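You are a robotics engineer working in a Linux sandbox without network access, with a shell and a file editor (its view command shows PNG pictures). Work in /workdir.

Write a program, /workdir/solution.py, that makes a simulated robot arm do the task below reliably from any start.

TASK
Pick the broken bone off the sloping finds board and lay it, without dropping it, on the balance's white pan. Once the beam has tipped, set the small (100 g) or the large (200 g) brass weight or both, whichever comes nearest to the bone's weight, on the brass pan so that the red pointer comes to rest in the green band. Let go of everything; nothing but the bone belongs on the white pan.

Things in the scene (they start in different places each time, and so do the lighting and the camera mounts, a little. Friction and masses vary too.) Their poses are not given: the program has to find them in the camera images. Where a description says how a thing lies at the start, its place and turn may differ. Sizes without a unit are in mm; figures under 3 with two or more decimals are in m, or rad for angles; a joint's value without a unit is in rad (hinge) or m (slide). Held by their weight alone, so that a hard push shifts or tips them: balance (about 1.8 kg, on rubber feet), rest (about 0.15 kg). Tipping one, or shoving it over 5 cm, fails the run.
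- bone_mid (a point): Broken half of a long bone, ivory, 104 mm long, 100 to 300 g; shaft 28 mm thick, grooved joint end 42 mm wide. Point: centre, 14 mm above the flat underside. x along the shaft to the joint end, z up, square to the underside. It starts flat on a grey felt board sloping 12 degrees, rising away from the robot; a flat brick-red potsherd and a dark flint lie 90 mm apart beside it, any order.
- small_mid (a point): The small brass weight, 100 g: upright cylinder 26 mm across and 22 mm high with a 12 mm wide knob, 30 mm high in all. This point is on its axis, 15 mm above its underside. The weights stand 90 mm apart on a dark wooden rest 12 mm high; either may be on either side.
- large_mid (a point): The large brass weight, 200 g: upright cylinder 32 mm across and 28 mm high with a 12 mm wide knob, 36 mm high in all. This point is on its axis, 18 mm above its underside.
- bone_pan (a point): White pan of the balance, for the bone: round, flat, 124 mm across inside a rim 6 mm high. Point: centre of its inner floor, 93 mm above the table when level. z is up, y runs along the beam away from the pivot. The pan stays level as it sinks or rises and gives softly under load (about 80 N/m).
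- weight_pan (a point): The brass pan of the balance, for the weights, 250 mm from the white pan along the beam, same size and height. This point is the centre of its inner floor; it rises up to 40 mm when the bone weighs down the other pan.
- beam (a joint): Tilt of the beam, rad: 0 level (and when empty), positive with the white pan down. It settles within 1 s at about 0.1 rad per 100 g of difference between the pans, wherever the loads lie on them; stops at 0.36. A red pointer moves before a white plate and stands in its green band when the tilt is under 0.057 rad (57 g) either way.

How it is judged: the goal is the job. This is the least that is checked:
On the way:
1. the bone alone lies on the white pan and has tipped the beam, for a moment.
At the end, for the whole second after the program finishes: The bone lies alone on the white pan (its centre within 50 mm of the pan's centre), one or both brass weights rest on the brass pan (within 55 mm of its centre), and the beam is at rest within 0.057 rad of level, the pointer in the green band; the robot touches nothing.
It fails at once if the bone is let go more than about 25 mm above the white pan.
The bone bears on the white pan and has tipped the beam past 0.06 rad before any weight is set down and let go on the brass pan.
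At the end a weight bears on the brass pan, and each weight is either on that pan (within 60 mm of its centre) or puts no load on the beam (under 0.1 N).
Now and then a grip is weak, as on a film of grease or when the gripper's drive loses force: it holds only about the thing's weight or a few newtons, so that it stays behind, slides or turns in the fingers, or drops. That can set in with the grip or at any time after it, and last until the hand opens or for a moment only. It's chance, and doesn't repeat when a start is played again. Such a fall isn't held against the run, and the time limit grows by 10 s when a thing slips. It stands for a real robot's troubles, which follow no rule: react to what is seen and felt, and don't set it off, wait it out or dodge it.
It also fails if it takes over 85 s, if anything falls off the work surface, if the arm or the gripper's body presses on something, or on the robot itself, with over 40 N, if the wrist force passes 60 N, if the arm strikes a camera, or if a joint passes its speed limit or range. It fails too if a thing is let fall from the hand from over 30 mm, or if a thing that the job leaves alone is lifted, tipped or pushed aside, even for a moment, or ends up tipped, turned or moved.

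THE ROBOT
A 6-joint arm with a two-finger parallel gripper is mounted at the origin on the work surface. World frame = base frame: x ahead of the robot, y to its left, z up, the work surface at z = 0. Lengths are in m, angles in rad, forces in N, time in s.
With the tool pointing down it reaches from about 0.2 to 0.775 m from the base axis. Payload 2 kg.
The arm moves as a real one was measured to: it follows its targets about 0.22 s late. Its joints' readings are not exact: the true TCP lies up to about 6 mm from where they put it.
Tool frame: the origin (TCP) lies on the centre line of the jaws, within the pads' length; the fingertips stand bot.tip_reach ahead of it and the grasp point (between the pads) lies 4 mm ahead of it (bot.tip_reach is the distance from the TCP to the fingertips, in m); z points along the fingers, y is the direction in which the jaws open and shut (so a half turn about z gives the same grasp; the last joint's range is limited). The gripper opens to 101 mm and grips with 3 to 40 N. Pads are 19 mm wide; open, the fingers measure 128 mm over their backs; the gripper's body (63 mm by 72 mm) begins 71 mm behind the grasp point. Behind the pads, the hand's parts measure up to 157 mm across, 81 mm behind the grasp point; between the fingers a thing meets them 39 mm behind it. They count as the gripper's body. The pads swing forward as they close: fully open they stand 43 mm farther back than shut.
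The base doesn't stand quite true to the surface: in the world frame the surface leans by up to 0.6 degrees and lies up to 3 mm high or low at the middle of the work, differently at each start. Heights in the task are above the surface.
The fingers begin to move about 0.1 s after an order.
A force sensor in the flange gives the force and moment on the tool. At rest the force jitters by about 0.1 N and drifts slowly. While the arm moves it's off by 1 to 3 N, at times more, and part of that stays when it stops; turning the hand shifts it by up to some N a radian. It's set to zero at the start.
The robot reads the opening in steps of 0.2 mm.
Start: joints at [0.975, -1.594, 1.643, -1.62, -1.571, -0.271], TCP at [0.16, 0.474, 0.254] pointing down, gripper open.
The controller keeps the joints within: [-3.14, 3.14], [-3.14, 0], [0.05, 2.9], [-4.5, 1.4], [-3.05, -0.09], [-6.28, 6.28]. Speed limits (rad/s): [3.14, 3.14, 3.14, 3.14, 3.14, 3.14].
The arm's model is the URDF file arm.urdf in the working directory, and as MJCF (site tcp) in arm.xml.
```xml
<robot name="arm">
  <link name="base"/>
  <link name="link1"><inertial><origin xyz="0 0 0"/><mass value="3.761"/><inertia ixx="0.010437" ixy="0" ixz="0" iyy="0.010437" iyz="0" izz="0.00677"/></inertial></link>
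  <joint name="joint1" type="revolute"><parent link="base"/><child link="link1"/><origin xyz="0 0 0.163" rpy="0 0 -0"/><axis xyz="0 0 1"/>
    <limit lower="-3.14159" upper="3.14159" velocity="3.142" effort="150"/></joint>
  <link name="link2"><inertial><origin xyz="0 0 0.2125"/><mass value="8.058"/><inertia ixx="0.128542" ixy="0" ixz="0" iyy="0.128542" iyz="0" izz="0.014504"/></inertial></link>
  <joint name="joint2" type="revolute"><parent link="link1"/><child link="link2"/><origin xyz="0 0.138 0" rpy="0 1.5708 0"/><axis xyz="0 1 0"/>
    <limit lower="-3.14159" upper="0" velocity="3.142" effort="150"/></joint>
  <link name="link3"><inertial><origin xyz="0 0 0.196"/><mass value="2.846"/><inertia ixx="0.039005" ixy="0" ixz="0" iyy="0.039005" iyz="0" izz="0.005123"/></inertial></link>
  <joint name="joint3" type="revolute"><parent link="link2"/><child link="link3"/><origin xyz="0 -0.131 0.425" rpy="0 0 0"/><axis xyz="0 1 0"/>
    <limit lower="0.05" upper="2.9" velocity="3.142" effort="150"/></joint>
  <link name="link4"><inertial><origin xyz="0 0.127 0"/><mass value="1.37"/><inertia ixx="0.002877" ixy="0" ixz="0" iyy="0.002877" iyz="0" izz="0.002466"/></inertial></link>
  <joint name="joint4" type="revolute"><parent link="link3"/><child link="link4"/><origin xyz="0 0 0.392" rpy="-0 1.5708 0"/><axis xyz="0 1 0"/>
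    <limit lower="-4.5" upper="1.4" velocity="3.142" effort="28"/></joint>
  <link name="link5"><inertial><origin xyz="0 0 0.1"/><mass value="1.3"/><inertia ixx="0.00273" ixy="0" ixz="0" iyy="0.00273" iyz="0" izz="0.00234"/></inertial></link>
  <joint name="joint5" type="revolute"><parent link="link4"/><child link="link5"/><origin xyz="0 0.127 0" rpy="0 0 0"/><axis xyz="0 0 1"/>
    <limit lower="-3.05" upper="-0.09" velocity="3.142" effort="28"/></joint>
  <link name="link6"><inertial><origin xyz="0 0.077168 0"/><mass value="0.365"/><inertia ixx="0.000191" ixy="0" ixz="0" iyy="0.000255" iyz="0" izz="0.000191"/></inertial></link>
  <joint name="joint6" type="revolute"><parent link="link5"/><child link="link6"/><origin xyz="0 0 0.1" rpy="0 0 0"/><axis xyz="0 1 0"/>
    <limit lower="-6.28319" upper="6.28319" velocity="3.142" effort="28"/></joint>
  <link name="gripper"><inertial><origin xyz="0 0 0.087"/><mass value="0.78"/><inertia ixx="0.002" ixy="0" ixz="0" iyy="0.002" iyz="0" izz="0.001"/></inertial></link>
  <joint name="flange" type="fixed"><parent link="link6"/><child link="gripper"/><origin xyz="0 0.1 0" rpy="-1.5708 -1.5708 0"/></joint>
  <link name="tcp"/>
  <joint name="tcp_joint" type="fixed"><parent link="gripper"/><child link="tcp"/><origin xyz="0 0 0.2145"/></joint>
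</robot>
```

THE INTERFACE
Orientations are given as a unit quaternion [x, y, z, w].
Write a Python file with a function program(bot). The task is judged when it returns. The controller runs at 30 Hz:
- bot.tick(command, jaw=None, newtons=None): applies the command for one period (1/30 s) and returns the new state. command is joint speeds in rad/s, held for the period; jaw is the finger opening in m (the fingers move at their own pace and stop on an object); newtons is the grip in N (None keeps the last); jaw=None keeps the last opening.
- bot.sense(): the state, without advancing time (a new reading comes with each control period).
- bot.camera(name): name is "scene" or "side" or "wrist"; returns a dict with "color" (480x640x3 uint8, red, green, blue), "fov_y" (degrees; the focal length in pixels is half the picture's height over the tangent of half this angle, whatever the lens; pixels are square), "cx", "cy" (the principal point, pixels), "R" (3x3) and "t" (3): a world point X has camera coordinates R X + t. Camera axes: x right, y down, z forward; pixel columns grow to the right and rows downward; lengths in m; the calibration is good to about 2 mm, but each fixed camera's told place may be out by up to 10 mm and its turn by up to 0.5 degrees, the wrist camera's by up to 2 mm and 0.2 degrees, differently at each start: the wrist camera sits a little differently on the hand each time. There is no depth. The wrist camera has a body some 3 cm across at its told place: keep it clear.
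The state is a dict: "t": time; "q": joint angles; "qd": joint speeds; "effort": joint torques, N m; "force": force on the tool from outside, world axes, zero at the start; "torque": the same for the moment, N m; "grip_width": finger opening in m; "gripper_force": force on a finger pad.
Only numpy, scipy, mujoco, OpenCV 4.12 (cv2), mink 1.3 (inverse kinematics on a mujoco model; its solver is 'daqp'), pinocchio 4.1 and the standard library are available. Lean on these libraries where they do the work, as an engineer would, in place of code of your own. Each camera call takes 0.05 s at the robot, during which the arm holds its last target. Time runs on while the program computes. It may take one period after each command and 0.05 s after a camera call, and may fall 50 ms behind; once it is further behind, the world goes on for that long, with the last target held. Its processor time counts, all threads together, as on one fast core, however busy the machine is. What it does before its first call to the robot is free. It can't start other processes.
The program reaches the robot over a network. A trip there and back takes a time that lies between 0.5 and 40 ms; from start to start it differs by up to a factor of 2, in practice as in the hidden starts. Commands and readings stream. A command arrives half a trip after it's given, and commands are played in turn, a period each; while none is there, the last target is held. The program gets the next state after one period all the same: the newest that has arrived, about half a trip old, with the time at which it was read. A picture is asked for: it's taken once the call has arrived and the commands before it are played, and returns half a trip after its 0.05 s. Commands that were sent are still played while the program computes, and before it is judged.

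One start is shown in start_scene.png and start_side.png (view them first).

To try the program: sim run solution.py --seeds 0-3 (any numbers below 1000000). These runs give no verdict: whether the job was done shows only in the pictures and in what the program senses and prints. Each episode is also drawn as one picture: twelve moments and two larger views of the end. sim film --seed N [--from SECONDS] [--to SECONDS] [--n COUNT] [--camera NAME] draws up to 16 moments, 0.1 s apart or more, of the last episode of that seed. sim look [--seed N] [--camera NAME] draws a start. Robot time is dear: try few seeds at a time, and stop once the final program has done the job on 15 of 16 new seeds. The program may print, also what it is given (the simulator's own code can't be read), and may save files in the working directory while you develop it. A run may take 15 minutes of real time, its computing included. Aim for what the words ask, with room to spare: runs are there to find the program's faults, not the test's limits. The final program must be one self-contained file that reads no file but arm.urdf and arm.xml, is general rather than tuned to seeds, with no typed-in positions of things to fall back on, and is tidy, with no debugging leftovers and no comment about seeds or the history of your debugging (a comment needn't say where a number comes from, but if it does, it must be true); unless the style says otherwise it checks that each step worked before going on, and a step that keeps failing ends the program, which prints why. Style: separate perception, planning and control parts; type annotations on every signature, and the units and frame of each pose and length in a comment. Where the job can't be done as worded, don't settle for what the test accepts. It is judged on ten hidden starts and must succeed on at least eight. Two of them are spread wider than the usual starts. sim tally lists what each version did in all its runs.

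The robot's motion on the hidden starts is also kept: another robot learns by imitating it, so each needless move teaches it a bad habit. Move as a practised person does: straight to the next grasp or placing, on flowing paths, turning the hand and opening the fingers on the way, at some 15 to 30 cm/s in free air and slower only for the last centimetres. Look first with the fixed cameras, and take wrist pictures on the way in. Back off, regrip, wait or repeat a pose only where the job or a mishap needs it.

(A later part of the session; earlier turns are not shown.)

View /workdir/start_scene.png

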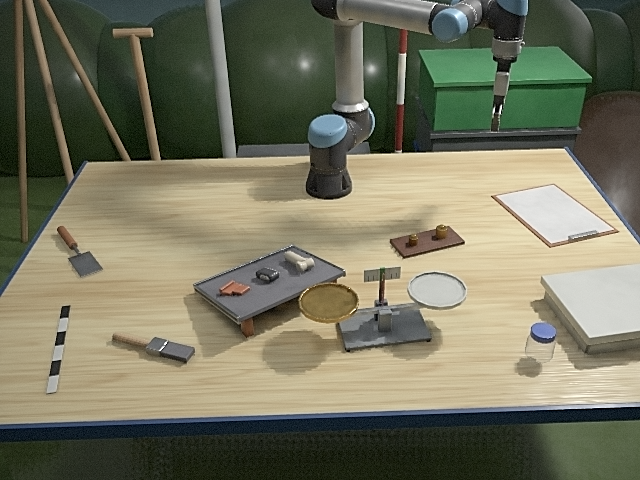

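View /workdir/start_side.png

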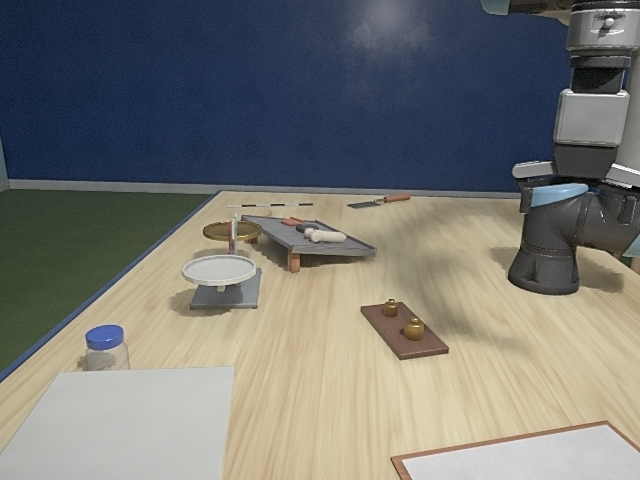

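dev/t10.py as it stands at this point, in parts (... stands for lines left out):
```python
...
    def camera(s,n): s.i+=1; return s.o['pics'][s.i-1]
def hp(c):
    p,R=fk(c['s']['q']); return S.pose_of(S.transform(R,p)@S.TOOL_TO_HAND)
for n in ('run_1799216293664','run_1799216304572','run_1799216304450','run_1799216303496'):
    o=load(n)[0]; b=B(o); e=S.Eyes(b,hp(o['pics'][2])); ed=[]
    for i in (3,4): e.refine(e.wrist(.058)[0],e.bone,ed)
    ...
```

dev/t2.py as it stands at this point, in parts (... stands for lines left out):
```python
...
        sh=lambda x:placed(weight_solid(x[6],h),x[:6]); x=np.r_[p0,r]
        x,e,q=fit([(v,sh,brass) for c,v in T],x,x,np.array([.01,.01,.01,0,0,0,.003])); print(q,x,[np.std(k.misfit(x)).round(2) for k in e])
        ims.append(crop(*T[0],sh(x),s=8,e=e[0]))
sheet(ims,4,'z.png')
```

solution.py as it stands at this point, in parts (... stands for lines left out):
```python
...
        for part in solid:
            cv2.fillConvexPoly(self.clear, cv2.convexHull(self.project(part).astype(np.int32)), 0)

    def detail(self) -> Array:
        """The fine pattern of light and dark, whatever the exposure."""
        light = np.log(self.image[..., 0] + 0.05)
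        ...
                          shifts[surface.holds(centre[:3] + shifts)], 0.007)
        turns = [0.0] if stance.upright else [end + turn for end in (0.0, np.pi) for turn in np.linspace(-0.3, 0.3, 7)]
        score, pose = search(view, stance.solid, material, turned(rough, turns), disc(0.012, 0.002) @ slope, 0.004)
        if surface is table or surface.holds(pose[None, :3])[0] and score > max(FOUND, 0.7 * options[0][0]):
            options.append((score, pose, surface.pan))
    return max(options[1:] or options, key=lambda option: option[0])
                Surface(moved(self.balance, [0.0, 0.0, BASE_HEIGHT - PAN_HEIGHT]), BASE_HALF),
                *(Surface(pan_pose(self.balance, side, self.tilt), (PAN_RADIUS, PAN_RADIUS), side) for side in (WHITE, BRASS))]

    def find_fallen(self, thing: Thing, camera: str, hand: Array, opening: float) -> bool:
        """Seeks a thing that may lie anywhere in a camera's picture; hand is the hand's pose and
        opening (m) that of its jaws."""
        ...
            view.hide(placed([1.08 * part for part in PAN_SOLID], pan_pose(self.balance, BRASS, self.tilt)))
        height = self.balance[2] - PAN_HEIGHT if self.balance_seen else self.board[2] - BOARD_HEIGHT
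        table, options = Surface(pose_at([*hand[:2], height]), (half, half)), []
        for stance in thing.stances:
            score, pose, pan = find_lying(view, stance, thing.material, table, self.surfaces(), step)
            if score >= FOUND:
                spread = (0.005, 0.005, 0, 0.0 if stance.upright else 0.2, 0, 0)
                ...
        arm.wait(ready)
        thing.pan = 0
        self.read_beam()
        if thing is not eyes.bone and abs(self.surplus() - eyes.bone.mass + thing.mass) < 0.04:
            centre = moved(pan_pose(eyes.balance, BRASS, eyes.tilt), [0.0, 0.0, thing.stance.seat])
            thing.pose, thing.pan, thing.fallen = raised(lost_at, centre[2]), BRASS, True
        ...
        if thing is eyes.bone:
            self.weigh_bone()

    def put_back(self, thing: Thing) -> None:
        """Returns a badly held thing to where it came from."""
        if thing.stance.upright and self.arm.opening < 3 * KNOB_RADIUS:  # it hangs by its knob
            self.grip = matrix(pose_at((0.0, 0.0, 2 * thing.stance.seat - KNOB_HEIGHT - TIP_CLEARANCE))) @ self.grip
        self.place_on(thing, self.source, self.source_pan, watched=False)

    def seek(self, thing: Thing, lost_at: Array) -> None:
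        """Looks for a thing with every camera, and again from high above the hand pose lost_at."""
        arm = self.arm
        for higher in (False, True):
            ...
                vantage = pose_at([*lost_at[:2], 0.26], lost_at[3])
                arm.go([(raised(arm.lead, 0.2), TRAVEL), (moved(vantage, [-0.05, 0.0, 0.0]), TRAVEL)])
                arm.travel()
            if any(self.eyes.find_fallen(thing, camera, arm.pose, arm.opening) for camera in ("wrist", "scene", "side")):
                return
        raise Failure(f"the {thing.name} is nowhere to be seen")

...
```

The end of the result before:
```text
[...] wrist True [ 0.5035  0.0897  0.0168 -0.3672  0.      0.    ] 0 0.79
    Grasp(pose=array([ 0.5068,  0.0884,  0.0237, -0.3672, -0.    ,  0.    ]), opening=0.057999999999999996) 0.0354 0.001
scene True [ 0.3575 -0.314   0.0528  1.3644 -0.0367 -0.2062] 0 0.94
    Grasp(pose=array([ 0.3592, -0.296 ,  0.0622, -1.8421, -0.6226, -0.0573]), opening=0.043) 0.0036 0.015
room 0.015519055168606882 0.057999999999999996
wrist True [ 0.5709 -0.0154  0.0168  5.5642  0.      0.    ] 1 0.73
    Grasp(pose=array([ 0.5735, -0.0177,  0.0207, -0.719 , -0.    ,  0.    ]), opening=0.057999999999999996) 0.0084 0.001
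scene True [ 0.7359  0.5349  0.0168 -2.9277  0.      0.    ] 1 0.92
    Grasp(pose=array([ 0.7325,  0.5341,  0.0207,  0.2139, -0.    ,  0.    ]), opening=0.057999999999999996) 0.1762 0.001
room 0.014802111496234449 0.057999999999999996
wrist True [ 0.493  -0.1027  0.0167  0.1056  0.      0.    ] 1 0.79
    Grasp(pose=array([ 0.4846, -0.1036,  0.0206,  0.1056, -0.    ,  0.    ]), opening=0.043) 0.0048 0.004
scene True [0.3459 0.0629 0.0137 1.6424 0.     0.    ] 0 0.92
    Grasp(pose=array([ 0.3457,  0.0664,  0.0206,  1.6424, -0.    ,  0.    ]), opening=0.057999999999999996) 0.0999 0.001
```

```bash
cd /workdir; python - <<'E'
s=open('dev/t10.py').read()
s=s.replace("for n in (","""of=S.fit; fl=S.find_lying; ims=[]; ON=[0]
def ft(*a,**k):
    r=of(*a,**k)
    if ON[0]:
        print('      agree',round(r.agreement,2)); c=o['pics'][b.i-1]; im=cv2.resize(c['color'],None,fx=2,fy=2); e=r.edges[0]; so=e.shape(r.parameters); v=e.view
        bl,_=S.silhouette(v,so,150)
        for q in v.project(bl@np.vstack(so)): cv2.circle(im,tuple((q*2+.5).round().astype(int)),1,(255,0,255),-1)
        ims.append(cv2.getRectSubPix(im,(320,320),tuple(v.project(r.parameters[None,:3])[0]*2)))
    return r
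def f2(*a):
    r=fl(*a); print('      score',round(r[0],2)); ON[0]=1; return r
S.fit=ft; S.find_lying=f2
for n in (""",1).replace("    o=load(n)","    ON[0]=0; o=load(n)")
s+="sheet(ims,4,'z.png')\n"
open('dev/t10.py','w').write(s)
E
python dev/t10.py | grep -v Grasp
```

View /workdir/pics/z.png

```text
room 0.014801610700658652 0.057999999999999996
      score 0.54
      agree 0.39
      score 0.7
      agree 0.7
wrist True [ 0.4762 -0.0266  0.0194  0.1278  0.      0.    ] 1 0.84
      score 0.56
      agree 0.73
      score 0.57
      agree 0.62
scene True [0.5012 0.1874 0.026  1.7966 0.     0.    ] 0 1.11
room 0.01509978673487692 0.057999999999999996
      score 0.87
      agree 0.9
      score 0.82
      agree 0.65
wrist True [ 0.5035  0.0897  0.0168 -0.3672  0.      0.    ] 0 0.77
      score 0.62
      agree 0.63
      score 0.53
      agree 0.62
scene True [ 0.3575 -0.314   0.0528  1.3644 -0.0367 -0.2062] 0 0.95
room 0.015519055168606882 0.057999999999999996
      score 0.76
      agree 0.55
      score 0.92
      agree 0.81
wrist True [ 0.5709 -0.0154  0.0168  5.5642  0.      0.    ] 1 0.82
      score 0.45
      agree 0.47
      score 0.67
      agree 0.67
scene True [ 0.7359  0.5349  0.0168 -2.9277  0.      0.    ] 1 1.05
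room 0.014802111496234449 0.057999999999999996
      score 0.54
      agree 0.65
      score 0.6
      agree 0.66
wrist True [ 0.493  -0.1027  0.0167  0.1056  0.      0.    ] 1 0.83
      score 0.59
      agree 0.66
      score 0.52
      agree 0.53
scene True [0.3459 0.0629 0.0137 1.6424 0.     0.    ] 0 0.99
```

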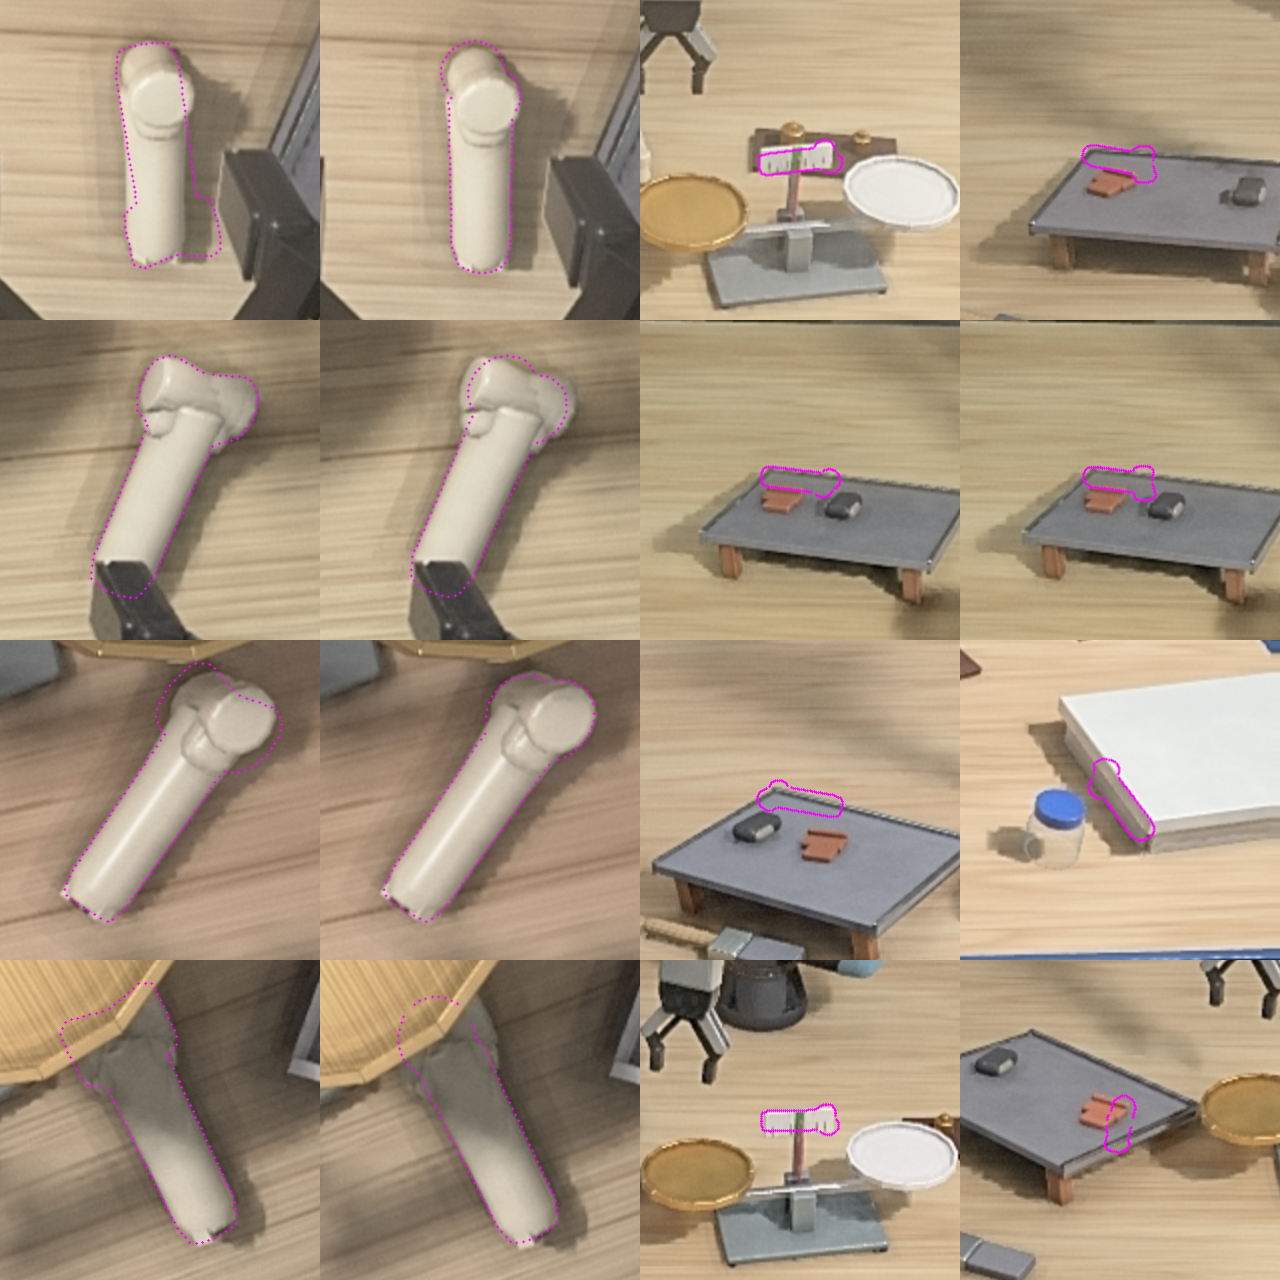

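```bash
cd /workdir; python - <<'E'
s=open('solution.py').read()
def rep(a,b):
    global s
    assert s.count(a)==1,(s.count(a),a); s=s.replace(a,b)
def between(a,b,new):
    global s
    i=s.index(a); j=s.index(b,i) if b else len(s); s=s[:i]+new+s[j:]
rep("0.7 * options[0][0]","0.9 * options[0][0]")
rep('''    def detail(self''','''    def keep_changes(self, earlier: View) -> None:
        """Paints as bare table whatever has the same colour as in an earlier picture."""
        change = np.abs(cv2.blur(self.image - earlier.image, (3, 3))[..., 1:]).max(axis=2)
        self.image[cv2.dilate(np.uint8(change > 0.08), np.ones((3, 3))) == 0] = [1.0, *self.table[1:]]

    def detail(self''')
between("    def find_fallen","        options = []XX" if 0 else "        for stance in thing.stances",'''    def find_fallen(self, thing: Thing, camera: str, hand: Array, opening: float, loaded: int) -> bool:
        """Seeks a thing that may lie anywhere, in any stance, in a camera's picture. hand is the
        hand's pose, opening (m) that of its jaws, loaded the pan that has grown heavier, if any."""
        if camera == "wrist":
            view, half, step = self.wrist(opening)[0], 0.22, 0.006
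        else:
            view, half, step = self.fixed(camera), 0.45, 0.008
            view.keep_changes(self.surveys[camera].view)
            view.hide(placed(hand_solid(self.bot.tip_reach, opening), hand))
        for other in self.things:
            if other is not thing:
                view.hide(other.solid(1.3))
        for side in {WHITE, BRASS} - {loaded}:
            view.hide(placed([1.06 * part for part in PAN_SOLID], pan_pose(self.balance, side, self.tilt)))
        height = self.balance[2] - PAN_HEIGHT if self.balance_seen else self.board[2] - BOARD_HEIGHT
        table, options = Surface(pose_at([*hand[:2], height]), (half, half)), []
        surfaces = [surface for surface in self.surfaces() if surface.pan in (0, loaded)]
''')
rep("table, self.surfaces(), step)","table, surfaces, step)")
between("        if thing is not eyes.bone and abs(","    def put_back",'''        gained = self.surplus() - eyes.bone.pan * eyes.bone.mass
        loaded = int(np.sign(gained)) if abs(gained) > 0.045 else 0
        if loaded == BRASS and thing is not eyes.bone:  # brass on brass: taken to lie where it fell
            thing.pose = raised(lost_at, pan_pose(eyes.balance, BRASS, eyes.tilt)[2] + thing.stance.seat)
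            thing.pan, thing.fallen = BRASS, True
        else:
            self.seek(thing, lost_at, loaded)
        if thing is eyes.bone:
            self.weigh_bone()

''')
rep('''    def seek(self, thing: Thing, lost_at: Array) -> None:
        """Looks for a thing with every camera, and again from high above the hand pose lost_at."""''','''    def seek(self, thing: Thing, lost_at: Array, loaded: int) -> None:
        """Looks for a thing with every camera, and again from high above the hand pose lost_at;
        loaded is the pan that has grown heavier, if any."""''')
rep('''            if any(self.eyes.find_fallen(thing, camera, arm.pose, arm.opening) for camera in ("wrist", "scene", "side")):
                return''','''            for camera in ("wrist", "scene", "side"):
                if self.eyes.find_fallen(thing, camera, arm.pose, arm.opening, loaded):
                    return''')
open('solution.py','w').write(s)
E
sed -i 's/hp(o\[.pics.\]\[i\]),.058)/hp(o["pics"][i]),.058,0)/' dev/t10.py; python dev/t10.py | grep -v Grasp; sed -n '/^# Perception: the things/,$p' solution.py | sed -n '/^class Eyes/,$p' | head -330
```

```bash
cd /workdir; sed -n '/^# Control/,$p' solution.py; awk 'length>120' solution.py | wc -l; wc -l solution.py
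```

```text
room 0.014801610700658652 0.057999999999999996
      score 0.54
      agree 0.39
      score 0.7
      agree 0.7
wrist True [ 0.4762 -0.0266  0.0194  0.1278  0.      0.    ] 1 0.83
      score 0.35
      score 0.4
      agree 0.12
scene True [ 0.5471 -0.2159  0.0715 -3.0177 -0.0224 -0.2082] 1 1.16
room 0.01509978673487692 0.057999999999999996
      score 0.87
      agree 0.9
      score 0.82
      agree 0.65
wrist True [ 0.5035  0.0897  0.0168 -0.3672  0.      0.    ] 0 0.77
      score 0.56
      agree 0.65
      score 0.41
      agree 0.43
scene True [ 0.514   0.0837  0.0168 -0.4017  0.      0.    ] 0 0.99
room 0.015519055168606882 0.057999999999999996
      score 0.8
      agree 0.6
      score 0.92
      agree 0.85
wrist True [ 0.5705 -0.0152  0.0168  5.5596  0.      0.    ] 1 0.77
      score 0.21
      score 0.16
scene False [ 0.5705 -0.0152  0.0168  5.5596  0.      0.    ] 1 0.95
room 0.014802111496234449 0.057999999999999996
      score 0.61
      agree 0.84
      score 0.65
      agree 0.81
wrist True [ 0.493  -0.1027  0.0167  0.1056  0.      0.    ] 1 0.82
      score 0.34
      score 0.51
      agree 0.03
scene True [ 0.0848 -0.0564  0.0167 -2.8503  0.      0.    ] 1 0.97
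class Eyes:
    """Takes the pictures and keeps what is known of the table. Poses end up in the world frame as
    the arm's joint readings give it, since the wrist camera's place comes from those readings."""

    def __init__(self, bot: Any, hand: Array) -> None:
        """Surveys the table; hand is the pose of the hand, which has to be at rest."""
        self.bot = bot
        scene, side, wrist = (View(bot.camera(name)) for name in ("scene", "side", "wrist"))
        self.mount = np.linalg.inv(wrist.frame) @ matrix(hand)  # hand frame to wrist camera, m
        by_scene = find_balance(scene)
        by_side = find_balance_again(side, by_scene)
        self.surveys = {"scene": Survey(scene, by_scene, (WHITE, BRASS)), "side": Survey(side, by_side, (WHITE,))}
        pans = [pan_pose(seen, WHITE, 0.0)[:3] for seen in (by_scene, by_side)]
        self.balance = raised(by_scene + pose_at(triangulate((scene, side), pans) - pans[0]), PAN_HEIGHT)
        self.tilt = 0.0  # rad
        self.board, self.rest = find_board(scene), find_rest(side)
        self.bone = make_bone()
        self.weights = [make_weight("large weight", 0.2, 0.032, 0.028), make_weight("small weight", 0.1, 0.026, 0.022)]
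        self.things: list[Thing] = [self.bone, *self.weights]
        find_bone(scene, self.board, self.bone)
        find_weights(side, self.rest, self.weights)
        self.finds = other_finds(self.board, self.bone.pose)  # poses of the potsherd and the flint
        self.balance_seen = self.weights_seen = False  # by the wrist camera
        self.untouched = True  # the bone still lies where it started

    def set_tilt(self, tilt: float) -> None:
        """Takes note of the beam's tilt (rad); what lies on the pans goes with them."""
        for thing in self.things:
            thing.pose = thing.pose + pan_pose(self.balance, thing.pan, tilt) - pan_pose(self.balance, thing.pan, self.tilt)
        self.tilt = tilt

    def fixed(self, camera: str) -> View:
        """A picture from a fixed camera, corrected by what is known of the balance's place."""
        return self.surveys[camera].aim(View(self.bot.camera(camera)), self.balance)

    def wrist(self, opening: float) -> tuple[View, Array]:
        """A wrist picture without the hand, whose jaws stand at opening (m), and the hand's pose in it."""
        view = View(self.bot.camera("wrist"))
        hand = pose_of(view.frame @ self.mount)
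        view.hide(placed(hand_solid(self.bot.tip_reach, opening), hand))
        return view, hand

    def refine(self, view: View, thing: Thing, earlier: list[Edges], least: float = FOUND) -> bool:
        """Corrects a thing's pose from a wrist picture, if at least that share of its silhouette
        agrees, and adds its edges to those from earlier pictures. What the fixed cameras had wrong
        about the bone or a weight is also taken out of the place of the board or the rest."""
        solid, material = (thing.face, lit_brass) if thing.face and not thing.fallen else (thing.stance.solid, thing.material)
        start, upright = thing.pose, thing.stance.upright
        if not earlier:
            turns = [0.0] if upright else [end + turn for end in (0.0, np.pi) for turn in (-0.2, 0.0, 0.2)]
            score, start = search(view, solid, material, turned(start, turns), disc(0.052, 0.004) @ rotation(start).T, 0.004)
            if score < FOUND:
                return False
        depth = 0.0 if thing is not self.bone else 0.0007 if thing.fallen else 0.004
        found = fit([(view, posed(solid), material)], start, (0.02, 0.02, depth, 0.0 if upright else 0.2, 0, 0), earlier)
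        if found.agreement < least:
            return False
        change = pose_at(found.parameters - thing.pose)
        if self.untouched and thing is self.bone:
            self.board, self.finds = self.board + change, [find + change for find in self.finds]
        elif not self.weights_seen and thing is not self.bone:
            self.weights_seen = True
            self.shift_rest(change)
        thing.pose = found.parameters
        earlier += found.edges
        return True

    def refine_balance(self, view: View) -> bool:
        """Corrects the balance's place from a wrist picture of the white pan. The first time, the
        side camera's error there is also taken out of the places of the rest and the weights."""
        pan = pan_pose(self.balance, WHITE, self.tilt)
        score, seen = search(view, PAN_SOLID, enamel, [pan], disc(0.04, 0.004), 0.005)
        found = fit([pan_target(view, WHITE)], np.r_[self.balance + seen - pan, self.tilt],
                    (0.02, 0.02, 0.003, 0.05, 0, 0, 0), reaches=(10, 8, 5, 3, 2))
        if score < 0.75 * FOUND or found.agreement < FOUND:
            return False
        self.balance = found.parameters[:6]
        if not self.balance_seen:
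            self.balance_seen = True
            told = self.surveys["side"].view
            aimed = self.surveys["side"].aim(told, self.balance)
            eye, ray = told.frame[:3, 3], aimed.turn.T @ told.turn @ told.rays(self.rest[None, :3])[0]
            height = self.balance[2] - PAN_HEIGHT + REST_HEIGHT
            self.shift_rest(pose_at(eye + ray * (height - eye[2]) / ray[2] - self.rest[:3]))
        return True

    def shift_rest(self, change: Array) -> None:
        """Corrects the rest and the weights together by a difference of poses."""
        self.rest = self.rest + change
        for weight in self.weights:
            weight.pose = weight.pose + change

    def read_beam(self, camera: str, near: float | None = None) -> float | None:
        """The beam's tilt (rad) as a fixed camera shows it; see read_tilt."""
        view, survey = self.fixed(camera), self.surveys[camera]
        for thing in self.things:
            if thing.pan:
                view.hide(thing.solid(1.2))
        return read_tilt(survey.view, view, self.balance, survey.sides, near)

    def surfaces(self) -> list[Surface]:
        """The raised places on the table."""
        return [Surface(self.board, BOARD_HALF), Surface(self.rest, REST_HALF),
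                Surface(moved(self.balance, [0.0, 0.0, BASE_HEIGHT - PAN_HEIGHT]), BASE_HALF),
                *(Surface(pan_pose(self.balance, side, self.tilt), (PAN_RADIUS, PAN_RADIUS), side) for side in (WHITE, BRASS))]

    def find_fallen(self, thing: Thing, camera: str, hand: Array, opening: float, loaded: int) -> bool:
        """Seeks a thing that may lie anywhere, in any stance, in a camera's picture. hand is the
        hand's pose, opening (m) that of its jaws, loaded the pan that has grown heavier, if any."""
        if camera == "wrist":
            view, half, step = self.wrist(opening)[0], 0.22, 0.006
        else:
            view, half, step = self.fixed(camera), 0.45, 0.008
            view.keep_changes(self.surveys[camera].view)
            view.hide(placed(hand_solid(self.bot.tip_reach, opening), hand))
        for other in self.things:
            if other is not thing:
                view.hide(other.solid(1.3))
        for side in {WHITE, BRASS} - {loaded}:
            view.hide(placed([1.06 * part for part in PAN_SOLID], pan_pose(self.balance, side, self.tilt)))
        height = self.balance[2] - PAN_HEIGHT if self.balance_seen else self.board[2] - BOARD_HEIGHT
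        table, options = Surface(pose_at([*hand[:2], height]), (half, half)), []
        surfaces = [surface for surface in self.surfaces() if surface.pan in (0, loaded)]
        for stance in thing.stances:
            score, pose, pan = find_lying(view, stance, thing.material, table, surfaces, step)
            if score >= FOUND:
                spread = (0.005, 0.005, 0, 0.0 if stance.upright else 0.2, 0, 0)
                found = fit([(view, posed(stance.solid), thing.material)], pose, spread, reaches=(4, 3, 2))
                options.append((score + found.agreement, found.parameters, pan, stance))
        if options:
            _, thing.pose, thing.pan, thing.stance = max(options, key=lambda option: option[0])
            thing.fallen, self.untouched = True, False
        return bool(options)


# ==================================================================================================
# Planning
# ==================================================================================================

TRAVEL, NEAR, GENTLE = 0.28, 0.16, 0.07  # m/s: in free air, close to things, for the last of the way
TIP_CLEARANCE = 0.005  # m between the fingertips and what a gripped thing rests on
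JAW_MARGIN = 0.030  # m that the jaws open wider than a thing
HOVER = 0.085  # m from a grasp at which the hand turns in to it
CLEARANCE = 0.028  # m between a carried thing and the pans' rims
LEAN_RANGE = (-0.65, 0.3)  # rad that the hand may lean, back and forward, to set a thing down level
MOST_ASKEW = 0.3  # rad out of level at which a thing may still be laid on a pan
POINTER_ZONE = (np.array([-0.115, -0.085]), np.array([0.09, 0.085]))  # m, balance frame: barred to the TCP
CORNERS = ((-0.15, -0.10), (-0.15, 0.10))  # m, balance frame: the way round that zone
POINTER_HALF = np.array([0.030, 0.046, 0.072])  # m, balance frame: box about the posts, pointer and plate
WEIGHT_GAP = 0.042  # m between the axes of two weights on the pan

Route = list[tuple[Array, float]]  # hand poses, each with the speed (m/s) to go there


@dataclass
class Grasp:
    """Where the hand goes to grip a thing, and how wide it is open on the way in."""
    pose: Array
    opening: float  # m


def grasp_pose(thing: Thing, tip_reach: float, yaw: float, lean: float, slide: float) -> Array:
    """Hand pose that grips a thing a slide (m) along from where it balances, with a yaw as near to
    yaw (rad) as it allows and leaning back from square to its underside by lean (rad)."""
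    pose = moved(thing.pose, [thing.stance.grip_x + slide, 0.0, 0.0])
    pose[3] = yaw if thing.stance.upright else yaw + wrapped(2 * (pose[3] - yaw)) / 2
    depth = (thing.stance.seat - TIP_CLEARANCE - PAD_HALF_WIDTH * np.sin(lean)) / np.cos(lean)
    return moved(pose_of(pitched(matrix(pose), -lean)), [0.0, 0.0, fingertip(tip_reach, thing.width) - depth])


def room(grasp: Grasp, thing: Thing, eyes: Eyes) -> float:
    """Least distance (m) from the hand, on its way in to a grasp, to anything but the thing and
    what that lies on."""
    balls = np.array([[0, side * (grasp.opening / 2 + out), z, r] for side in (1, -1)
                      for out, z, r in ((0.006, -0.004, 0.009), (0.007, 0.015, 0.011), (0.012, 0.04, 0.018))]
                     + [[0, 0, z, 0.045] for z in (0.10, 0.15, 0.20)]
                     + [[*np.linalg.inv(eyes.mount)[:3, 3], 0.018]])  # m, hand frame: centres and radii
    steps = np.linspace(0.0, HOVER, 6)
    points = placed([(balls[:, :3] + np.outer(steps, [0, 0, 1])[:, None]).reshape(-1, 3)], grasp.pose)[0]

    def from_box(centre: Array, half: Sequence[float]) -> Array:
        return np.linalg.norm(np.maximum(np.abs(local(centre, points)) - half, 0.0), axis=1)

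    def from_drum(centre: Array, radius: float, half_height: float) -> Array:
        x, y, z = (points - centre[:3]).T
        return np.hypot(np.maximum(np.hypot(x, y) - radius, 0.0), np.maximum(np.abs(z) - half_height, 0.0))

    gaps = [from_box(eyes.balance, POINTER_HALF)]
    gaps += [from_box(moved(surface.pose, [0, 0, -0.03]), (*surface.half, 0.033)) for surface in eyes.surfaces()
             if not surface.pan and not surface.holds(thing.pose[None, :3])[0]]
    gaps += [from_drum(pan_pose(eyes.balance, side, eyes.tilt), PAN_RADIUS, PAN_RIM)
             for side in (WHITE, BRASS) if side != thing.pan]
    gaps += [from_drum(other.pose, other.width / 2, other.stance.seat) for other in eyes.things if other is not thing]
    gaps += [from_drum(find, FIND_RADIUS, FIND_HALF_HEIGHT) for find in eyes.finds]
    return float((np.min(gaps, axis=0) - np.tile(balls[:, 3], len(steps))).min())


def choose_grasp(thing: Thing, eyes: Eyes, tip_reach: float) -> Grasp:
    """The plainest grasp that leaves the hand enough room, or else the one that leaves most.
    More room is asked for after each bump."""
    usual = eyes.balance[3] if thing.stance.upright else np.arctan2(thing.pose[1], thing.pose[0])
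    turns = (0.0, 0.5, -0.5, 1.0, -1.0, 1.5, -1.5) if thing.stance.upright else (0.0, 1.0, -1.0)
    fits = [(JAW_MARGIN, 0.0), (JAW_MARGIN / 2, 0.0)]
    if thing is eyes.bone:
        fits += [(JAW_MARGIN / 2, slide) for slide in (0.008, -0.012, -0.024)]
    options = []
    for lean, (margin, slide), turn in product((0.0, 0.35, 0.6), fits, turns):
        grasp = Grasp(grasp_pose(thing, tip_reach, usual + turn, lean, slide), thing.width + margin)
        options.append((room(grasp, thing, eyes), grasp))
        if options[-1][0] > 0.003 + 0.008 * thing.bumps:
            return grasp
    most, grasp = max(options, key=lambda option: option[0])
    if most < -0.004:
        raise Failure(f"there is no room for the hand at the {thing.name}")
    return grasp


def release_pose(thing: Thing, grip: Array, spot: Array) -> tuple[Array, float]:
    """Hand pose that sets a thing on the pose spot of a surface, and how far (rad) the thing is
    then out of level; grip is the hand's transform (m) in the thing's frame."""
    hand = max((matrix(pose) @ grip for pose in turned(np.zeros(6), (0.0, np.pi))), key=lambda frame: frame[1, 1])
    lean = float(np.arctan2(hand[0, 2], hand[2, 2]))
    askew = lean - float(np.clip(lean, *LEAN_RANGE))
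    hand = pitched(hand, -askew)
    load = hand @ np.linalg.inv(grip)
    hand[:3, 3] -= load[:3, 3] + [0.0, 0.0, (np.vstack(thing.stance.solid) @ load[2, :3]).min()]
    return pose_of(matrix(spot) @ hand), abs(askew)


def transit(start: Array, goal: Array, balance: Array) -> Route:
    """Shortest way between two hand poses that keeps to the robot's side of the pointer's plate."""
    options = []
    for detour in ((), CORNERS[:1], CORNERS[1:], CORNERS, CORNERS[::-1]):
        points = np.array([local(balance, start[:3])[:2], *detour, local(balance, goal[:3])[:2]])
        path = np.linspace(points[:-1], points[1:], 30)
        barred = ((path > POINTER_ZONE[0]) & (path < POINTER_ZONE[1])).all(axis=2)
        legs = np.linalg.norm(np.diff(points, axis=0), axis=1) + 1e-6
        options.append((float(legs @ (1 + 100 * barred.mean(0))), detour, np.cumsum(legs)))
    _, detour, along = min(options, key=lambda option: option[0])
    route = []
    for corner, share in zip(detour, along / along[-1]):
        pose = start + share * (goal - start)
        pose[:2] = moved(balance, [*corner, 0.0])[:2]
        route.append((pose, TRAVEL))
    return [*route, (goal, TRAVEL)]


def towards(start: Array, goal: Array, distance: float) -> Array:
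    """The pose a level distance (m) from one pose towards another, at most halfway."""
    return start + (goal - start) * min(0.5, distance / (np.linalg.norm((goal - start)[:2]) + 1e-6))


def reach_route(start: Array, grasp: Array, balance: Array, careful: bool) -> Route:
    """Way of the empty hand from a pose in free air to a grasp pose; the last two legs go down."""
    x, y, z = local(grasp, start[:3])
    hover = moved(grasp, [0, 0, HOVER if np.hypot(x, y) > 0.02 else np.clip(z, 0.05, HOVER)])
    return [*transit(start, hover, balance), (moved(grasp, [0, 0, 0.045 if careful else 0.012]), NEAR), (grasp, GENTLE)]


def carry_route(start: Array, over: Array, balance: Array) -> Route:
    """Way of the loaded hand from a grasp up to the height of the pose over, and along to it."""
    rise = max(over[2] - start[2], CLEARANCE)
    lifted = moved(start, [0, 0, min(rise, max(0.045, 0.55 * rise)) / rotation(start)[2, 2]])
    top = raised(lifted, start[2] + rise)
    way = transit(top, over, balance)[:-1]
    poses = [top, *(pose for pose, _ in way), over]
    return [(moved(start, [0, 0, 0.004]), GENTLE), (lifted, 0.8 * TRAVEL),
            (towards(top, poses[1], top[2] - lifted[2]), TRAVEL), *way,
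            (towards(over, poses[-2], 0.04), TRAVEL), (over, NEAR)]


def lowering_route(over: Array, touch: Array, end: Array) -> Route:
    """Way of the loaded hand down to where the load touches and on to where it is borne."""
    return [(raised(touch, max(over[2] - 0.006, touch[2] + CLEARANCE)), NEAR),
            (raised(touch, touch[2] + 0.008), 0.75 * NEAR), (end, GENTLE)]


def expected_tilt(things: Sequence[Thing]) -> float:
    """The beam's tilt (rad) under what lies on its pans."""
    return float(np.arctan(BEAM_GAIN * sum(thing.pan * thing.mass for thing in things)))


def next_move(eyes: Eyes) -> tuple[Thing, int] | None:
    """The thing to move next and the pan it goes to (0: back to the rest), or None when done."""
    bone = eyes.bone
    off_centre = np.linalg.norm((bone.pose - pan_pose(eyes.balance, WHITE, eyes.tilt))[:2])
    if bone.pan != WHITE or off_centre > 0.025:
        return bone, WHITE
    wanted = best_weights(eyes.weights, bone.mass)
    moves = [(weight, 0) for weight in eyes.weights if weight.pan and weight not in wanted]
    moves += [(weight, BRASS) for weight in wanted if weight.pan != BRASS]
    return moves[0] if moves else None


def best_weights(weights: Sequence[Thing], mass: float) -> list[Thing]:
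    """The weight, or both, that comes nearest to a mass (kg). Weights already on the brass pan
    are kept as long as others would be nearer by less than the beam can be read."""
    on_pan = [weight for weight in weights if weight.pan == BRASS]
    choices = [[weights[0]], [weights[1]], list(weights)]
    return min(choices, key=lambda choice: abs(sum(w.mass for w in choice) - mass) - 0.005 * (choice == on_pan))


def pan_offset(thing: Thing, eyes: Eyes) -> float:
    """Where along the x axis (m) of its pan a thing is to go: two weights stand side by side."""
    other = next((w for w in best_weights(eyes.weights, eyes.bone.mass) if w is not thing), None)
    if thing is eyes.bone or other is None:
        return 0.0
    if other.pan != BRASS:
        return WEIGHT_GAP / 2
    x = local(eyes.balance, other.pose[:3])[0]
    gap = WEIGHT_GAP + (0.02 if other.fallen else 0.0)
    return float(np.clip(x - gap if x > -0.005 else x + gap, -WEIGHT_GAP, WEIGHT_GAP))


# ==================================================================================================
# Control
# ==================================================================================================

PERIOD = 1 / 30  # s
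TURN_RATE = 1.1  # rad/s of the hand
JOINT_RATE = 2.2  # rad/s
SMOOTHING = np.hanning(15)[1:-1] / np.hanning(15).sum()  # rounds a route's corners over 13 periods
TOOL_TO_HAND = np.diag([1.0, -1.0, -1.0, 1.0])
GRIP_FORCE = 25.0  # N
PAD_GIVE = 0.002  # m that the opening reads less than a gripped thing's width
BUMP_FORCE = 10.0  # N of sudden change that is taken for a collision


class Arm:
    """Follows routes. A lead pose runs along the route and the arm is sent to a moving average of
```

```text
# Control
# ==================================================================================================

PERIOD = 1 / 30  # s
TURN_RATE = 1.1  # rad/s of the hand
JOINT_RATE = 2.2  # rad/s
SMOOTHING = np.hanning(15)[1:-1] / np.hanning(15).sum()  # rounds a route's corners over 13 periods
TOOL_TO_HAND = np.diag([1.0, -1.0, -1.0, 1.0])
GRIP_FORCE = 25.0  # N
PAD_GIVE = 0.002  # m that the opening reads less than a gripped thing's width
BUMP_FORCE = 10.0  # N of sudden change that is taken for a collision


class Arm:
    """Follows routes. A lead pose runs along the route and the arm is sent to a moving average of
    it, so that a route can be changed on the way without a stop."""

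    def __init__(self, bot: Any, model: mujoco.MjModel) -> None:
        self.bot, self.state = bot, bot.sense()
        self.sent, self.sensed = (mink.Configuration(model, np.array(self.state["q"])) for _ in range(2))
        self.task = mink.FrameTask("tcp", "site", position_cost=1.0, orientation_cost=0.5)
        self.limits = [mink.ConfigurationLimit(model)]
        self.pose = self.lead = self.measure()  # of the hand: as read, and where the route has got to
        self.trail = deque([self.pose] * len(SMOOTHING), maxlen=len(SMOOTHING))  # of lead poses
        self.route: Route = []
        self.jaw: float | None = None  # m, as ordered
        self.forces = deque([np.array(self.state["force"])], maxlen=30)  # N, world, the last second's
        self.pressing_until = 0.0  # s: a jump in force before then comes from a grip or a past bump

    def measure(self) -> Array:
        """Pose of the hand according to the newest joint readings."""
        self.sensed.update(np.array(self.state["q"]))
        return pose_of(self.sensed.get_transform_frame_to_world("tcp", "site").as_matrix() @ TOOL_TO_HAND)

    @property
    def opening(self) -> float:
        """Distance between the pads, m."""
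        return float(self.state["grip_width"])

    @property
    def squeeze(self) -> float:
        """Force on a pad, N."""
        return float(self.state["gripper_force"])

    @property
    def time(self) -> float:
        """Time of the newest reading, s."""
        return float(self.state["t"])

    def load(self) -> float:
        """Mean downward force on the hand over the last second, N, with the sensor's offset."""
        return -float(np.mean(self.forces, axis=0)[2])

    def bumped(self) -> bool:
        """Whether the force on the hand has just jumped."""
        jump = np.linalg.norm(self.forces[-1] - np.median(self.forces, axis=0))
        return bool(jump > BUMP_FORCE and self.time > self.pressing_until)

    def go(self, route: Route) -> None:
        """Replaces the rest of the route."""
        self.route = list(route)

    def shift(self, change: Array) -> None:
        """Moves the lead and the rest of the route by a difference of poses."""
        self.lead = self.lead + change
        self.route = [(pose + change, speed) for pose, speed in self.route]

    def brake(self) -> None:
        """Drops the route and comes smoothly to a stop."""
        passed = list(self.trail)[:len(SMOOTHING) // 2 + 1]
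        self.route, self.lead = [], passed[-1]
        self.trail.extend(passed + [self.lead] * (len(SMOOTHING) - len(passed)))

    def recoil(self) -> None:
        """Drops the route and backs off a little at once."""
        self.route, self.lead = [], moved(self.pose, [0.0, 0.0, 0.004])
        self.trail.extend([self.lead] * len(SMOOTHING))
        self.pressing_until = self.time + 1.0

    def remaining(self) -> float:
        """Distance (m) from the hand to the end of its route, a radian counting as 0.1 m."""
        gap = (self.route[-1][0] if self.route else self.lead) - self.pose
        return float(np.linalg.norm(gap[:3]) + 0.1 * np.linalg.norm(gap[3:]))

    def advance(self) -> None:
        """Moves the lead one period along the route."""
        left = PERIOD
        while self.route and left > 0:
            goal, speed = self.route[0]
            gap = goal - self.lead
            needed = max(np.linalg.norm(gap[:3]) / speed, np.linalg.norm(gap[3:]) / TURN_RATE)
            self.lead = self.lead + gap * left / needed if needed > left else self.route.pop(0)[0]
            left -= needed
        self.trail.append(self.lead)

    def step(self) -> None:
        """Runs one control period."""
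        self.advance()
        self.task.set_target(mink.SE3.from_matrix(matrix(SMOOTHING @ np.array(self.trail)) @ TOOL_TO_HAND))
        speeds = mink.solve_ik(self.sent, [self.task], PERIOD, "daqp", damping=1e-4, limits=self.limits)
        speeds = speeds / max(1.0, np.abs(speeds).max() / JOINT_RATE)
        self.sent.integrate_inplace(speeds, PERIOD)
        self.state = self.bot.tick(speeds, self.jaw, GRIP_FORCE)
        self.pose = self.measure()
        self.forces.append(np.array(self.state["force"]))

    def run(self, until: Callable[[], bool], limit: float) -> bool:
        """Runs until a condition holds or for limit seconds, and says whether it holds."""
        end = self.time + limit
        while not until():
            if self.time >= end:
                return False
            self.step()
        return True

    def wait(self, until: float) -> None:
        """Runs until a time (s)."""
        self.run(lambda: False, until - self.time)

    def travel(self, until: Callable[[], bool] = lambda: False, holding: Thing | None = None,
               within: float = 0.003) -> None:
        """Follows the route until a condition holds or the hand is within a distance (m) of its
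        end, watching for collisions and for the loss of what it is holding."""

        def done() -> bool:
            if holding is not None and self.opening < 0.7 * holding.width:
                self.brake()
                raise Mishap(f"the {holding.name} slipped")
            if self.bumped():
                self.recoil()
                raise Bump("the hand met something in its way")
            return until() or (not self.route and self.remaining() < within)

        if not self.run(done, 10.0):
            raise Failure("the arm cannot reach its goal")

    def land(self, holding: Thing | None, slack: float) -> None:
        """Follows the route down to its end, or to a touch within slack (m) of that."""
        end = self.route[-1][0] if self.route else self.lead
        try:
            self.travel(holding=holding)
        except Bump:
            if np.linalg.norm((end - self.pose)[:3]) > slack:
                raise
            self.wait(self.time + 0.3)

    def close(self) -> bool:
        """Shuts the jaws and says whether they press with their due force."""
        self.jaw = 0.0
        firm = self.run(lambda: self.squeeze > 0.6 * GRIP_FORCE, 0.8)
        self.pressing_until = self.time + 0.7
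        return firm

    def open(self, opening: float) -> None:
        """Opens the jaws towards an opening (m) and waits until they have let go."""
        self.jaw, free = opening, min(self.opening + 0.010, opening - 0.002)
        if not self.run(lambda: self.opening > free, 1.5):
            raise Failure("the gripper does not open")


# ==================================================================================================
# The job
# ==================================================================================================

SETTLING = 1.1  # s that the beam is given after a change of load
MOST_MOVES = 9  # tries included
MOST_MISHAPS = 4  # with any one thing


class Job:
    """Moves one thing at a time, checks each move on the beam and makes good what goes wrong."""

    def __init__(self, bot: Any, model: mujoco.MjModel) -> None:
        self.tip_reach = float(bot.tip_reach)  # m
        self.arm = Arm(bot, model)
        self.eyes = Eyes(bot, self.arm.pose)
        self.grip = np.eye(4)  # the hand's transform (m) in the frame of the thing it holds
        self.source = np.zeros(6)  # pose of the spot that the held thing came from
        self.source_pan = 0
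        self.homes: dict[Thing, Array] = {}  # poses of the spots where things were first picked up
        self.unloaded = 0.0  # N, the force reading before the last grip

    def run(self) -> float:
        """Does the job and returns the beam's final tilt (rad)."""
        mishaps = {thing: 0 for thing in self.eyes.things}
        for _ in range(MOST_MOVES):
            if (move := next_move(self.eyes)) is None:
                break
            thing, pan = move
            try:
                self.pick(thing)
                if pan:
                    self.place_on_pan(thing, pan)
                else:
                    self.place_on(thing, self.homes[thing], 0)
                self.leave_and_check(thing)
            except Mishap as mishap:
                mishaps[thing] += 1
                if mishaps[thing] > MOST_MISHAPS:
                    raise Failure(f"it keeps going wrong: {mishap}") from mishap
                print(f"{self.arm.time:.1f} s: {mishap}")
                self.recover(thing)
        if next_move(self.eyes) is not None or abs(self.eyes.tilt) > GREEN_BAND:
            raise Failure(f"the pointer is not in the green band (tilt {self.eyes.tilt:.3f} rad)")
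        return self.eyes.tilt

    def grasp_for(self, thing: Thing) -> Array:
        """Hand pose for gripping a thing where it is now believed to be; the jaws are set to suit."""
        grasp = choose_grasp(thing, self.eyes, self.tip_reach)
        self.arm.jaw = grasp.opening
        return grasp.pose

    def in_sight(self, pose: Array, ahead: float, aside: float) -> bool:
        """Whether a pose is within ahead and aside (m, hand frame) of the TCP and not behind the fingers."""
        x, y, _ = local(self.arm.pose, pose[:3])
        return bool(-0.015 < x < ahead and abs(y) < aside)

    def approach(self, thing: Thing) -> None:
        """Heads for a thing and corrects the way from wrist pictures. The hand stops above it only
        if the thing is not seen, or is too far off for a correction on the way down."""
        arm, eyes, edges = self.arm, self.eyes, []
        grasp = self.grasp_for(thing)
        arm.go(reach_route(arm.lead, grasp, eyes.balance, thing.fallen))
        if thing.material is brass and thing.pan == BRASS:  # brass on brass: it stands where it was put
            if thing.fallen:
                raise Failure(f"the {thing.name} cannot be made out on the brass pan")
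            return
        arm.travel(lambda: self.in_sight(thing.pose, 0.10, 0.15) or arm.remaining() < 0.075)
        for _ in range(3):
            seen = eyes.refine(eyes.wrist(arm.opening)[0], thing, edges)
            change = self.grasp_for(thing) - grasp
            grasp = grasp + change
            descending = 0 < len(arm.route) <= 2
            if not seen or descending and np.linalg.norm(change * [1, 1, 1, 0.05, 0.05, 0.05]) > 0.02:
                arm.brake()
                arm.go([(moved(grasp, [0, 0, np.clip(local(grasp, arm.lead[:3])[2], 0.06, HOVER)]), NEAR)])
                arm.travel()
                edges.clear()
                continue
            if descending:
                arm.shift(change)
            else:
                arm.go(reach_route(arm.lead, grasp, eyes.balance, thing.fallen))
            if arm.remaining() < 0.11:
                return
            arm.travel(lambda: arm.remaining() < 0.075)
        raise Mishap(f"the {thing.name} is not where it was")

    def pick(self, thing: Thing) -> None:
        """Grips a thing, and checks the jaws' opening and force."""
        arm, eyes = self.arm, self.eyes
        try:
            self.approach(thing)
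            arm.land(None, 0.012)
        except Bump:
            thing.bumps += 1
            raise
        self.unloaded, opening = arm.load(), arm.opening
        firm, width = arm.close(), arm.opening + PAD_GIVE
        if not firm or abs(width - thing.width) > (0.010 if thing.fallen else 0.003):
            for other in eyes.weights:  # the two weights may have been taken for each other
                if thing in eyes.weights and abs(width - other.width) < 0.002 and not (other.pan or thing.fallen):
                    thing.pose[:2], other.pose[:2] = other.pose[:2].copy(), thing.pose[:2].copy()
            problem = f"the jaws closed to {1000 * width:.0f} mm with {arm.squeeze:.0f} N at the {thing.name}"
            arm.open(opening)
            raise Mishap(problem)
        if thing.stance.upright:
            thing.pose[3] = arm.lead[3]
        self.grip = np.linalg.inv(matrix(thing.pose)) @ matrix(arm.lead)
        self.source, self.source_pan = moved(thing.pose, [0.0, 0.0, -thing.stance.seat]), thing.pan
        self.source[3] = arm.lead[3]
        self.homes.setdefault(thing, self.source)
        thing.pan, eyes.untouched = 0, False
        eyes.set_tilt(expected_tilt(eyes.things))

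    def over(self, thing: Thing, spot: Array) -> Array:
        """Hand pose above the pose spot at which a held thing clears the rims of both pans, and a
        weight that it has to pass over."""
        eyes = self.eyes
        height = eyes.balance[2] + BEAM_ARM * abs(np.sin(eyes.tilt)) + PAN_RIM + CLEARANCE
        if any(weight.pan == BRASS and local(spot, weight.pose[:3])[0] < 0 for weight in eyes.weights):
            height += 0.015
        return release_pose(thing, self.grip, raised(spot, height))[0]

    def place_on_pan(self, thing: Thing, pan: int) -> None:
        """Carries the held thing to a pan, and goes down with the pan until it bears the load."""
        arm, eyes, offset = self.arm, self.eyes, pan_offset(thing, self.eyes)

        def spot(tilt: float) -> Array:
            return moved(pan_pose(eyes.balance, pan, tilt), [offset, 0.0, 0.0])

        arm.go(carry_route(arm.lead, self.over(thing, spot(eyes.tilt)), eyes.balance))
        if thing is eyes.bone:
            self.sense_on_the_way(thing)
        touch, askew = release_pose(thing, self.grip, spot(eyes.tilt))
        if askew > MOST_ASKEW:
            arm.brake()
            raise Mishap(f"the {thing.name} has turned in the fingers")
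        tilt = float(np.arctan(np.tan(eyes.tilt) + BEAM_GAIN * pan * thing.mass))
        end = release_pose(thing, self.grip, spot(tilt))[0]
        arm.go(arm.route[:-1] + lowering_route(self.over(thing, spot(eyes.tilt)), touch, end))
        arm.land(thing, 0.02)
        eyes.set_tilt(tilt)
        self.let_go(thing, pan)

    def sense_on_the_way(self, bone: Thing) -> None:
        """While the bone is carried: feels its rough mass, then takes a wrist picture to correct
        the white pan's place and the bone's seat in the hand."""
        arm, eyes, lifted = self.arm, self.eyes, self.arm.time + 1.4
        arm.travel(lambda: arm.time > lifted, bone)
        if not self.source_pan:
            bone.mass = float(np.clip((arm.load() - self.unloaded) / 9.81, *BONE_MASSES))
        arm.travel(lambda: self.in_sight(pan_pose(eyes.balance, WHITE, eyes.tilt), 0.12, 0.08), bone)
        for _ in range(2):
            view, hand = eyes.wrist(arm.opening)
            self.grip = find_in_hand(view, hand, bone, self.grip)
            view.hide(bone.solid(1.15, pose_of(matrix(hand) @ np.linalg.inv(self.grip))))
            if eyes.refine_balance(view) or eyes.balance_seen:
                return
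            arm.travel(lambda: arm.remaining() < 0.03, bone)
        raise Mishap("the white pan cannot be made out")

    def place_on(self, thing: Thing, spot: Array, pan: int, watched: bool = True) -> None:
        """Sets the held thing down on the pose spot, which belongs to a pan or to none (0)."""
        arm = self.arm
        end = release_pose(thing, self.grip, moved(spot, [0.0, 0.0, 0.002]))[0]
        over = raised(end, arm.lead[2])
        if np.linalg.norm((end - arm.lead)[:2]) > 0.04:
            over = self.over(thing, spot)
            arm.go(carry_route(arm.lead, over, self.eyes.balance))
        arm.go(arm.route + lowering_route(over, end, end))
        arm.land(thing if watched else None, 0.03)
        self.let_go(thing, pan)

    def let_go(self, thing: Thing, pan: int) -> None:
        """Opens the jaws and notes where the thing is left."""
        thing.pose, thing.pan = pose_of(matrix(self.arm.lead) @ np.linalg.inv(self.grip)), pan
        thing.pose[4:] = self.source[4:] if thing.pan == self.source_pan else 0.0
        self.arm.open(thing.width + JAW_MARGIN)

    def leave_and_check(self, thing: Thing) -> None:
        """Sets off for what is likely to be needed next, and reads the beam on the way."""
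        arm, eyes = self.arm, self.eyes
        clear, ready = moved(arm.lead, [0.0, 0.0, 0.065]), arm.time + SETTLING
        arm.go([(clear, NEAR)])
        if (move := next_move(eyes)) is not None:
            arm.go(arm.route + transit(clear, moved(self.grasp_for(move[0]), [0, 0, HOVER]), eyes.balance))
        arm.travel(lambda: arm.time > ready)
        arm.wait(ready)
        expected = eyes.tilt
        self.read_beam()
        if eyes.tilt < 0.06 if thing is eyes.bone else abs(eyes.tilt - expected) > 0.045:
            raise Mishap(f"the beam does not answer to the {thing.name}")
        self.weigh_bone()

    def read_beam(self) -> None:
        """Reads the tilt; the side camera is asked too if the choice of weights is a close one."""
        for _ in range(3):
            if (tilt := self.eyes.read_beam("scene")) is not None:
                break
            self.arm.wait(self.arm.time + 0.5)
        else:
            raise Failure("the beam cannot be read")
        if abs(abs(np.tan(tilt)) / BEAM_GAIN % 0.1 - 0.05) < 0.008:
            second = self.eyes.read_beam("side", tilt)
            tilt = tilt if second is None or abs(second - tilt) > 0.012 else (tilt + second) / 2
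        self.eyes.set_tilt(tilt)

    def surplus(self) -> float:
        """Mass (kg) on the white pan's side that the weights known to be on the pans do not explain."""
        return float(np.tan(self.eyes.tilt)) / BEAM_GAIN - sum(w.pan * w.mass for w in self.eyes.weights)

    def weigh_bone(self) -> None:
        """Takes the bone's mass from the beam, if the bone is on the white pan."""
        if self.eyes.bone.pan == WHITE:
            self.eyes.bone.mass = self.surplus()

    def recover(self, thing: Thing) -> None:
        """Empties the hand, raises it and finds out where a thing has got to."""
        arm, eyes, lost_at, ready = self.arm, self.eyes, self.arm.pose, self.arm.time + SETTLING
        if arm.jaw == 0.0 and not arm.run(lambda: arm.opening < 0.005, 0.5):
            self.put_back(thing)
        arm.jaw = thing.width + JAW_MARGIN
        ground = max([thing.pose[2]] + [surface.pose[2] for surface in eyes.surfaces() if surface.holds(arm.lead[None, :3])[0]])
        arm.go([(moved(arm.lead, [0.0, 0.0, max(0.0, ground + HOVER - arm.lead[2])]), NEAR)])
        arm.travel(within=0.02)
        arm.run(lambda: arm.opening > thing.width, 1.0)
        if not thing.pan and eyes.refine(eyes.wrist(arm.opening)[0], thing, [], least=0.7):
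            return
        arm.wait(ready)
        thing.pan = 0
        self.read_beam()
        gained = self.surplus() - eyes.bone.pan * eyes.bone.mass
        loaded = int(np.sign(gained)) if abs(gained) > 0.045 else 0
        if loaded == BRASS and thing is not eyes.bone:  # brass on brass: taken to lie where it fell
            thing.pose = raised(lost_at, pan_pose(eyes.balance, BRASS, eyes.tilt)[2] + thing.stance.seat)
            thing.pan, thing.fallen = BRASS, True
        else:
            self.seek(thing, lost_at, loaded)
        if thing is eyes.bone:
            self.weigh_bone()

    def put_back(self, thing: Thing) -> None:
        """Returns a badly held thing to where it came from."""
        if thing.stance.upright and self.arm.opening < 3 * KNOB_RADIUS:  # it hangs by its knob
            self.grip = matrix(pose_at((0.0, 0.0, 2 * thing.stance.seat - KNOB_HEIGHT - TIP_CLEARANCE))) @ self.grip
        self.place_on(thing, self.source, self.source_pan, watched=False)

    def seek(self, thing: Thing, lost_at: Array, loaded: int) -> None:
        """Looks for a thing with every camera, and again from high above the hand pose lost_at;
        loaded is the pan that has grown heavier, if any."""
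        arm = self.arm
        for higher in (False, True):
            if higher:
                vantage = pose_at([*lost_at[:2], 0.26], lost_at[3])
                arm.go([(raised(arm.lead, 0.2), TRAVEL), (moved(vantage, [-0.05, 0.0, 0.0]), TRAVEL)])
                arm.travel()
            for camera in ("wrist", "scene", "side"):
                if self.eyes.find_fallen(thing, camera, arm.pose, arm.opening, loaded):
                    return
        raise Failure(f"the {thing.name} is nowhere to be seen")


def program(bot: Any) -> None:
    """Lays the bone on the white pan and balances it."""
    cv2.setNumThreads(1)
    model = mujoco.MjModel.from_xml_path("arm.xml")
    try:
        job = Job(bot, model)
        tilt = job.run()
    except (Failure, Mishap) as problem:
        print(f"Stopped: {problem}")
        return
    used = " and the ".join(weight.name for weight in job.eyes.weights if weight.pan)
    print(f"Done: the bone weighs about {1000 * job.eyes.bone.mass:.0f} g; with the {used} the tilt is {tilt:+.3f} rad")
6
1453 solution.py
```

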